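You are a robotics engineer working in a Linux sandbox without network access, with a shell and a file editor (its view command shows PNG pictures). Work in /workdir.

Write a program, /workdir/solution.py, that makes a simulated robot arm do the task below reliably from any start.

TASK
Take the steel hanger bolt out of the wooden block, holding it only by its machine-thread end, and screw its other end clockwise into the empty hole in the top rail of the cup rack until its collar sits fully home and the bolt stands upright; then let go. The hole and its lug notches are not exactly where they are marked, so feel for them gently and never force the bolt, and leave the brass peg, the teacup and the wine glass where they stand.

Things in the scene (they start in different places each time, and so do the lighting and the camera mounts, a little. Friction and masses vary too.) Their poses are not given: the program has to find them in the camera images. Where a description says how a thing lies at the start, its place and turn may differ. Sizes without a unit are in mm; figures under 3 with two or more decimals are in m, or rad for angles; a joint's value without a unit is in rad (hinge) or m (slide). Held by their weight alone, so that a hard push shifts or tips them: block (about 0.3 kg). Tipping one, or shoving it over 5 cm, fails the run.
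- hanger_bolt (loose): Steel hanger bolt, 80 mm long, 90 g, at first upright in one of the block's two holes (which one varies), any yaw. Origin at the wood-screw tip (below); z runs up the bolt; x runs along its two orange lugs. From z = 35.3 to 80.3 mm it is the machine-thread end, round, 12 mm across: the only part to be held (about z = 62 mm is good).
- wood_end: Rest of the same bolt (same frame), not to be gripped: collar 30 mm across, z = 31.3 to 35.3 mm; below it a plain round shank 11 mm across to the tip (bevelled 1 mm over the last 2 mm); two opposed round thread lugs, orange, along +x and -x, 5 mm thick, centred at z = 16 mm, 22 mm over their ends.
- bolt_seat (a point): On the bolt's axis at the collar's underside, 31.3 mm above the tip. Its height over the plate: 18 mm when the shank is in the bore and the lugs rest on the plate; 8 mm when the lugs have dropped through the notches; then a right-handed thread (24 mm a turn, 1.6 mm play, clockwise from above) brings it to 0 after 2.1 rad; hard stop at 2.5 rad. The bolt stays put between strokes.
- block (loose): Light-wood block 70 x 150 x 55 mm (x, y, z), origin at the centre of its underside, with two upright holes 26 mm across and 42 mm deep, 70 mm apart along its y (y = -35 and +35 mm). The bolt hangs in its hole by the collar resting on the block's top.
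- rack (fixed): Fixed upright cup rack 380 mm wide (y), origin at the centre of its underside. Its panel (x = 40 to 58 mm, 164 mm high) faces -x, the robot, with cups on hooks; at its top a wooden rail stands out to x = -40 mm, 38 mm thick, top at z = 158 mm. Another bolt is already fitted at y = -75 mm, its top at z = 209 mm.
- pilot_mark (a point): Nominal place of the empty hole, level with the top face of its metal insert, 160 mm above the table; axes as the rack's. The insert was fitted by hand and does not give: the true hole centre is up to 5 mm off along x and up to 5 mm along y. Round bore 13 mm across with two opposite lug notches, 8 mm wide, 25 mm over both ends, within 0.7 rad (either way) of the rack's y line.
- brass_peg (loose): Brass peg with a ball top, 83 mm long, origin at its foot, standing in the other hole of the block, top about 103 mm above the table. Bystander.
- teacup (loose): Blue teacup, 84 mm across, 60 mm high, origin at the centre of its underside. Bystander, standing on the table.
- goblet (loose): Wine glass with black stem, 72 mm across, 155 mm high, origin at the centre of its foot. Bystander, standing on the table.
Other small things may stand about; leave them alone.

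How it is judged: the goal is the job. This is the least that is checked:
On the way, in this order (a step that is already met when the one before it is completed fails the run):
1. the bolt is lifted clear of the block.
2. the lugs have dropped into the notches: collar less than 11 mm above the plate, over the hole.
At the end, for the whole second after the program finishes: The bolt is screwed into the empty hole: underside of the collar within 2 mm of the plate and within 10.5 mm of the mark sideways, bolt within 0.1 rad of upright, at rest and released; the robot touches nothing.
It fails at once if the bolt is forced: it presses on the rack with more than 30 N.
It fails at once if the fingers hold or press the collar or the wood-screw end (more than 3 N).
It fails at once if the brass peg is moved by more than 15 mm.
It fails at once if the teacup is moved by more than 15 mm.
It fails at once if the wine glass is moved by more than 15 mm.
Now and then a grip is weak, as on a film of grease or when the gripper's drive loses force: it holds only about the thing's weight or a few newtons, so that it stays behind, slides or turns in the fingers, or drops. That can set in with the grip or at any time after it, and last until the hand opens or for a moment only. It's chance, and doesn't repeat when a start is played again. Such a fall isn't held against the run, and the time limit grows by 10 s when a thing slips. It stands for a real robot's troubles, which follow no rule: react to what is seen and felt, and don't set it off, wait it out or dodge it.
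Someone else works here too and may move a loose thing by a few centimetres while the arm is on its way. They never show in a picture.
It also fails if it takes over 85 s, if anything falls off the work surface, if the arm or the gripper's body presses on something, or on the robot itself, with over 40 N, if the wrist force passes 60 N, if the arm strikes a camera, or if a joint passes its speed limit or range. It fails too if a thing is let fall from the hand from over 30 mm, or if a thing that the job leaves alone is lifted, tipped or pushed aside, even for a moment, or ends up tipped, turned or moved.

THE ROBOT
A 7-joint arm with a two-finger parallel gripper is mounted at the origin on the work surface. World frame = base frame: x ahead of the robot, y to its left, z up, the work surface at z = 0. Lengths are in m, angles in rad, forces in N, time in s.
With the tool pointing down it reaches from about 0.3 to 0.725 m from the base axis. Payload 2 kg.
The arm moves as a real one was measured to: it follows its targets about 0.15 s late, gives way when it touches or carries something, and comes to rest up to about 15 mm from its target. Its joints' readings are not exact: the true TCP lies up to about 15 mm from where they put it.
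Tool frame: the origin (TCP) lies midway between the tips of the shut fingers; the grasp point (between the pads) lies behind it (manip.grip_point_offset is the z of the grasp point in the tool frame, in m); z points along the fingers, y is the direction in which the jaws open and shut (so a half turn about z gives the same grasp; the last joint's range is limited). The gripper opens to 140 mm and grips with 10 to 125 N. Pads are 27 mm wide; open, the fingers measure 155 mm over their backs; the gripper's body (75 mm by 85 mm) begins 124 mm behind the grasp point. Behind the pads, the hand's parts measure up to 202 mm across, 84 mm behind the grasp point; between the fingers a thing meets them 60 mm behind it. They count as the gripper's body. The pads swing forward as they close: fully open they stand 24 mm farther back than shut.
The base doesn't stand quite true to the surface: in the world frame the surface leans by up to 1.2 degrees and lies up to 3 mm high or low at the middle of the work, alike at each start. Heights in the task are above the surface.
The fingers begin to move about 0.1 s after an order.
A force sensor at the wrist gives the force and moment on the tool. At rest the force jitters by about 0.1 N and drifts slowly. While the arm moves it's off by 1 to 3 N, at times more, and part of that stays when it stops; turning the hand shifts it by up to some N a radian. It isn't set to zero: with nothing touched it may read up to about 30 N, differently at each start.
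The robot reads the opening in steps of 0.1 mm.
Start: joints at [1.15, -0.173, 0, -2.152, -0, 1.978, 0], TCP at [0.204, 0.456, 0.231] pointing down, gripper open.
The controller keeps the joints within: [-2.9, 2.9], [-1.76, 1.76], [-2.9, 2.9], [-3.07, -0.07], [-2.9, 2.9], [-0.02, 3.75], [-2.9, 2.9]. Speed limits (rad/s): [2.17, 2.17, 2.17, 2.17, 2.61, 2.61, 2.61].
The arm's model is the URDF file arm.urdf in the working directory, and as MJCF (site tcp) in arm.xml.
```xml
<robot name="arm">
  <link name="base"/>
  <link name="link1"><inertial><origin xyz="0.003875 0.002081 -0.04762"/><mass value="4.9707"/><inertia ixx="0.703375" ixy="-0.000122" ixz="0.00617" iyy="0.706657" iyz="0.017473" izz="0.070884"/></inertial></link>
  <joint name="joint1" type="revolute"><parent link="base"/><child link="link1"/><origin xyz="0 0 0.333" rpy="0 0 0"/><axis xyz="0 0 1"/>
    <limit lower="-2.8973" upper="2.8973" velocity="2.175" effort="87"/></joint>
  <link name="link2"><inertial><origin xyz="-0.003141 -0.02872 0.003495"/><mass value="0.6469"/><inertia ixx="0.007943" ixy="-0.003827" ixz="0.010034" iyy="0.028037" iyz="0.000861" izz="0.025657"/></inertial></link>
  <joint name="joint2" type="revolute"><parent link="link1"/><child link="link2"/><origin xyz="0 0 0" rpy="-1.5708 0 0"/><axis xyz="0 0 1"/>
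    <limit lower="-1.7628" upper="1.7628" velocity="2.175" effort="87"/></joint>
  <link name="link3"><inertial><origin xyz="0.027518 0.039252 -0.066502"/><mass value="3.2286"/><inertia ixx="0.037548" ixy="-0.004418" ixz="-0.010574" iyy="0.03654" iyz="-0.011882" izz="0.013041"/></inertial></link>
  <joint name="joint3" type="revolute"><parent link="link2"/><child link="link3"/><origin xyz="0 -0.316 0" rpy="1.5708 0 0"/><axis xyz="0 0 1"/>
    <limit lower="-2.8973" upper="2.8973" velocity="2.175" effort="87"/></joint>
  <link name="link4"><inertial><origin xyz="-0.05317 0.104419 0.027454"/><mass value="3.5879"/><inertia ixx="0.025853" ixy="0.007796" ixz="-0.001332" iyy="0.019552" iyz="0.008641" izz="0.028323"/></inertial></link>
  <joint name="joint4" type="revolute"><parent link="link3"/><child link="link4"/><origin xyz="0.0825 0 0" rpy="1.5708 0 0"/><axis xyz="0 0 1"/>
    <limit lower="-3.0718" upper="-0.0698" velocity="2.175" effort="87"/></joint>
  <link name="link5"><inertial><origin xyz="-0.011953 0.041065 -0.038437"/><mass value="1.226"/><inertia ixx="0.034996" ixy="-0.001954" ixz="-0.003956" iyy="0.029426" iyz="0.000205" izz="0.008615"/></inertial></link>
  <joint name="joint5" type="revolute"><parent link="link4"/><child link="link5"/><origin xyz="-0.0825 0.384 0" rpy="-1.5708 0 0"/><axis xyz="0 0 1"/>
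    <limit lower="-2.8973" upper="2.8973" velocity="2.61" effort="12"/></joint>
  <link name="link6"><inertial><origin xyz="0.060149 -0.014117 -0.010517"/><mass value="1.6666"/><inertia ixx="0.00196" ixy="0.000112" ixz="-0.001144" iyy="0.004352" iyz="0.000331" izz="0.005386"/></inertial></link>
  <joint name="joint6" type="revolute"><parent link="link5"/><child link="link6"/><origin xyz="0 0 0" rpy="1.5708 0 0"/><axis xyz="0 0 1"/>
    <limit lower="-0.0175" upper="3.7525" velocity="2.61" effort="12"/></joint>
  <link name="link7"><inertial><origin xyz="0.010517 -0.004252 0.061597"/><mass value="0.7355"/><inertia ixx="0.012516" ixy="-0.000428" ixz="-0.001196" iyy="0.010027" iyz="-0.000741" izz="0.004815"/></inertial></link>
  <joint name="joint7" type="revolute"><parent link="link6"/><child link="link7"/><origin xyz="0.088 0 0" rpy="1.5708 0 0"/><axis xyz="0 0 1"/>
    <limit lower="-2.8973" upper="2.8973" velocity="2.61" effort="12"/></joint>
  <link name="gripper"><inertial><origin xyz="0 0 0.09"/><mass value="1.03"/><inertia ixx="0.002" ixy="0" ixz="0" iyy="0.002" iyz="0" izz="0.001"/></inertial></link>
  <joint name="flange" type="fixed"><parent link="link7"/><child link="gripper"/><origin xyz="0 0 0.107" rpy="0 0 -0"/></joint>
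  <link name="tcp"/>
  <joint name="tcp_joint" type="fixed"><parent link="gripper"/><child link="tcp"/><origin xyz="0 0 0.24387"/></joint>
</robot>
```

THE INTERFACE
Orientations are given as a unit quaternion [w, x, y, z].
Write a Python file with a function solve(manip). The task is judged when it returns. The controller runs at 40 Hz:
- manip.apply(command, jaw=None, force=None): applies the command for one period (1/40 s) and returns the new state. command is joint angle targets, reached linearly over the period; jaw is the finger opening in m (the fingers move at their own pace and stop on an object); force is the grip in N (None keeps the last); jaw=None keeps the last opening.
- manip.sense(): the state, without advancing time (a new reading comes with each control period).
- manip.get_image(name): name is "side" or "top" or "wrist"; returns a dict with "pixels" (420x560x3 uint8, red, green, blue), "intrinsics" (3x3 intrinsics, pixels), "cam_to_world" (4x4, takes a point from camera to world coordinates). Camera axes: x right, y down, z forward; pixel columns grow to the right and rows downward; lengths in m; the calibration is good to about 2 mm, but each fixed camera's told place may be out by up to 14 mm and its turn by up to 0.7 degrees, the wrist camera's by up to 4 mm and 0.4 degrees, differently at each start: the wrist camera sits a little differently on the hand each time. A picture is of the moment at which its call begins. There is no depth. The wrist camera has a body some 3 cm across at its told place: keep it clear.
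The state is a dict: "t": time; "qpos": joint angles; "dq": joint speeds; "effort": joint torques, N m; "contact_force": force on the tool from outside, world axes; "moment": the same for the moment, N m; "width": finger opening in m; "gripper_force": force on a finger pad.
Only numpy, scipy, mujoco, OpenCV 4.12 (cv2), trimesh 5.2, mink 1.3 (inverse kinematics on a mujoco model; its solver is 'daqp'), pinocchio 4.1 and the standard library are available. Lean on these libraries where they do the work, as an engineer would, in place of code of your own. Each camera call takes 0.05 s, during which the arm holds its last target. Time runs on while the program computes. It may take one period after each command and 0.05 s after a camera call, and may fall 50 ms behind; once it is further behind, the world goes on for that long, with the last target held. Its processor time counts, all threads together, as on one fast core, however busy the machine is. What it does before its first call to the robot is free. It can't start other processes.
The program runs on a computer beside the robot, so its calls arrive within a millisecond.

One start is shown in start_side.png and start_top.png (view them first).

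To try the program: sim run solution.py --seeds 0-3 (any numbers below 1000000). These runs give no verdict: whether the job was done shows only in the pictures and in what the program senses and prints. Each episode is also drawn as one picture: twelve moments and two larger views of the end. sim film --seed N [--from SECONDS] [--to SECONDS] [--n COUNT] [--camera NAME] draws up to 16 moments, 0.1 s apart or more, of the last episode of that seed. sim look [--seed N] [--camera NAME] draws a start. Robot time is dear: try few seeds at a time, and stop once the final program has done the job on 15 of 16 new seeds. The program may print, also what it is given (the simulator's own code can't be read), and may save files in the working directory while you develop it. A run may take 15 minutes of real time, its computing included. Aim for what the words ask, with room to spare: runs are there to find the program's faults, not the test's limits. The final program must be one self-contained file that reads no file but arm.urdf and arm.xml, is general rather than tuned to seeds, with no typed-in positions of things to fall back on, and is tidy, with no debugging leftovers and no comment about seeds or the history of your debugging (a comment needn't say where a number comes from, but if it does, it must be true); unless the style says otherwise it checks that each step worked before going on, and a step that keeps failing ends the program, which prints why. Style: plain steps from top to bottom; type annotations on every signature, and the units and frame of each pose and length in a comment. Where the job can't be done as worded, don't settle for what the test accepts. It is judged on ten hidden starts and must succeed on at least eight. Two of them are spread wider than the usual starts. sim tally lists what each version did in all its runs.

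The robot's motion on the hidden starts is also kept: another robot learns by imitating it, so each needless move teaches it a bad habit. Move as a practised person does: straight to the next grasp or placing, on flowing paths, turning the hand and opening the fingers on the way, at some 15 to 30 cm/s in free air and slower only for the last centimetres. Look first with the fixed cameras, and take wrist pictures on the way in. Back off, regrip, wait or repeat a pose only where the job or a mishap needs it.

```bash
cd /workdir; ls -la; cat arm.xml; sim --help; nproc
```

View /workdir/start_side.png

View /workdir/start_top.png

```text
total 656
drwxr-xr-x  3 agent agent   4096 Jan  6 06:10 .
drwxr-xr-x 23 root  root    4096 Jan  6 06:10 ..
-rw-r--r--  1 agent agent   3564 Jan  1  1970 arm.urdf
-rw-r--r--  1 agent agent   2537 Jan  1  1970 arm.xml
drwxr-xr-x  2 agent agent   4096 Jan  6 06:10 pics
-rw-r--r--  1 agent agent 350271 Jan  1  1970 start_side.png
-rw-r--r--  1 agent agent 297334 Jan  1  1970 start_top.png
<mujoco model="arm">
  <compiler angle="radian" eulerseq="XYZ"/>
  <worldbody>
    <body name="link1" pos="0 0 0.333" euler="0 0 0">
      <joint name="joint1" axis="0 0 1" range="-2.8973 2.8973" armature="0.135"/>
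      <inertial pos="0.003875 0.002081 -0.04762" mass="4.9707" fullinertia="0.703375 0.706657 0.070884 -0.000122 0.00617 0.017473"/>
      <body name="link2" pos="0 0 0" euler="-1.5708 0 0">
        <joint name="joint2" axis="0 0 1" range="-1.7628 1.7628" armature="0.271"/>
        <inertial pos="-0.003141 -0.02872 0.003495" mass="0.6469" fullinertia="0.007943 0.028037 0.025657 -0.003827 0.010034 0.000861"/>
        <body name="link3" pos="0 -0.316 0" euler="1.5708 0 0">
          <joint name="joint3" axis="0 0 1" range="-2.8973 2.8973" armature="0.0984"/>
          <inertial pos="0.027518 0.039252 -0.066502" mass="3.2286" fullinertia="0.037548 0.03654 0.013041 -0.004418 -0.010574 -0.011882"/>
          <body name="link4" pos="0.0825 0 0" euler="1.5708 0 0">
            <joint name="joint4" axis="0 0 1" range="-3.0718 -0.0698" armature="0.0771"/>
            <inertial pos="-0.05317 0.104419 0.027454" mass="3.5879" fullinertia="0.025853 0.019552 0.028323 0.007796 -0.001332 0.008641"/>
            <body name="link5" pos="-0.0825 0.384 0" euler="-1.5708 0 0">
              <joint name="joint5" axis="0 0 1" range="-2.8973 2.8973" armature="0.0378"/>
              <inertial pos="-0.011953 0.041065 -0.038437" mass="1.226" fullinertia="0.034996 0.029426 0.008615 -0.001954 -0.003956 0.000205"/>
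              <body name="link6" pos="0 0 0" euler="1.5708 0 0">
                <joint name="joint6" axis="0 0 1" range="-0.0175 3.7525" armature="0.0402"/>
                <inertial pos="0.060149 -0.014117 -0.010517" mass="1.6666" fullinertia="0.00196 0.004352 0.005386 0.000112 -0.001144 0.000331"/>
                <body name="link7" pos="0.088 0 0" euler="1.5708 0 0">
                  <joint name="joint7" axis="0 0 1" range="-2.8973 2.8973" armature="0.0228"/>
                  <inertial pos="0.010517 -0.004252 0.061597" mass="0.7355" fullinertia="0.012516 0.010027 0.004815 -0.000428 -0.001196 -0.000741"/>
                  <body name="gripper" pos="0 0 0.107" euler="0 0 -0">
                    <inertial pos="0 0 0.090" mass="1.03" diaginertia="0.002 0.002 0.001"/>
                    <site name="tcp" pos="0 0 0.24387"/>
                  </body>
                </body>
              </body>
            </body>
          </body>
        </body>
      </body>
    </body>
  </worldbody>
</mujoco>usage: sim [-h] {run,look,film,tally} ...

positional arguments:
  {run,look,film,tally}

options:
  -h, --help            show this help message and exit
4
```

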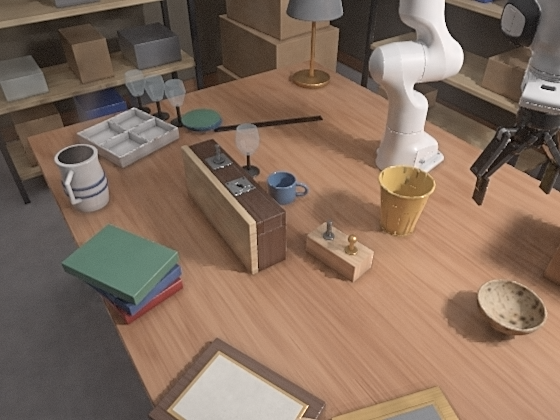

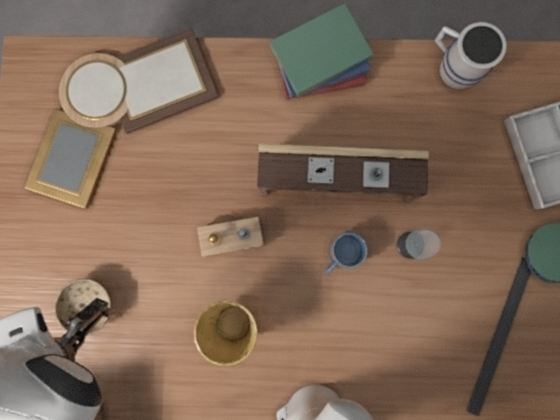

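```bash
cd /workdir; sim run --help; sim look --help; sim film --help; sim tally; for s in 1 2 3; do sim look --seed $s; done; ls pics; python -c "import matplotlib; print('mpl')"; python --version
```

```text
usage: sim run [-h] [--seeds SEEDS] [--film] program

positional arguments:
  program

options:
  -h, --help     show this help message and exit
  --seeds SEEDS
  --film
usage: sim look [-h] [--seed SEED] [--camera CAMERA]

options:
  -h, --help       show this help message and exit
  --seed SEED
  --camera CAMERA
usage: sim film [-h] [--seed SEED] [--from START] [--to STOP] [--n N]
                [--camera CAMERA]

options:
  -h, --help       show this help message and exit
  --seed SEED
  --from START
  --to STOP
  --n N
  --camera CAMERA
no runs yet
picture: /workdir/pics/look_1.png
picture: /workdir/pics/look_2.png
picture: /workdir/pics/look_3.png
look_1.png
look_2.png
look_3.png
Python 3.13.15
Traceback (most recent call last):
  File "<string>", line 1, in <module>
    import matplotlib; print('mpl')
    ^^^^^^^^^^^^^^^^^
ModuleNotFoundError: No module named 'matplotlib'
```

View /workdir/pics/look_1.png

View /workdir/pics/look_2.png

View /workdir/pics/look_3.png

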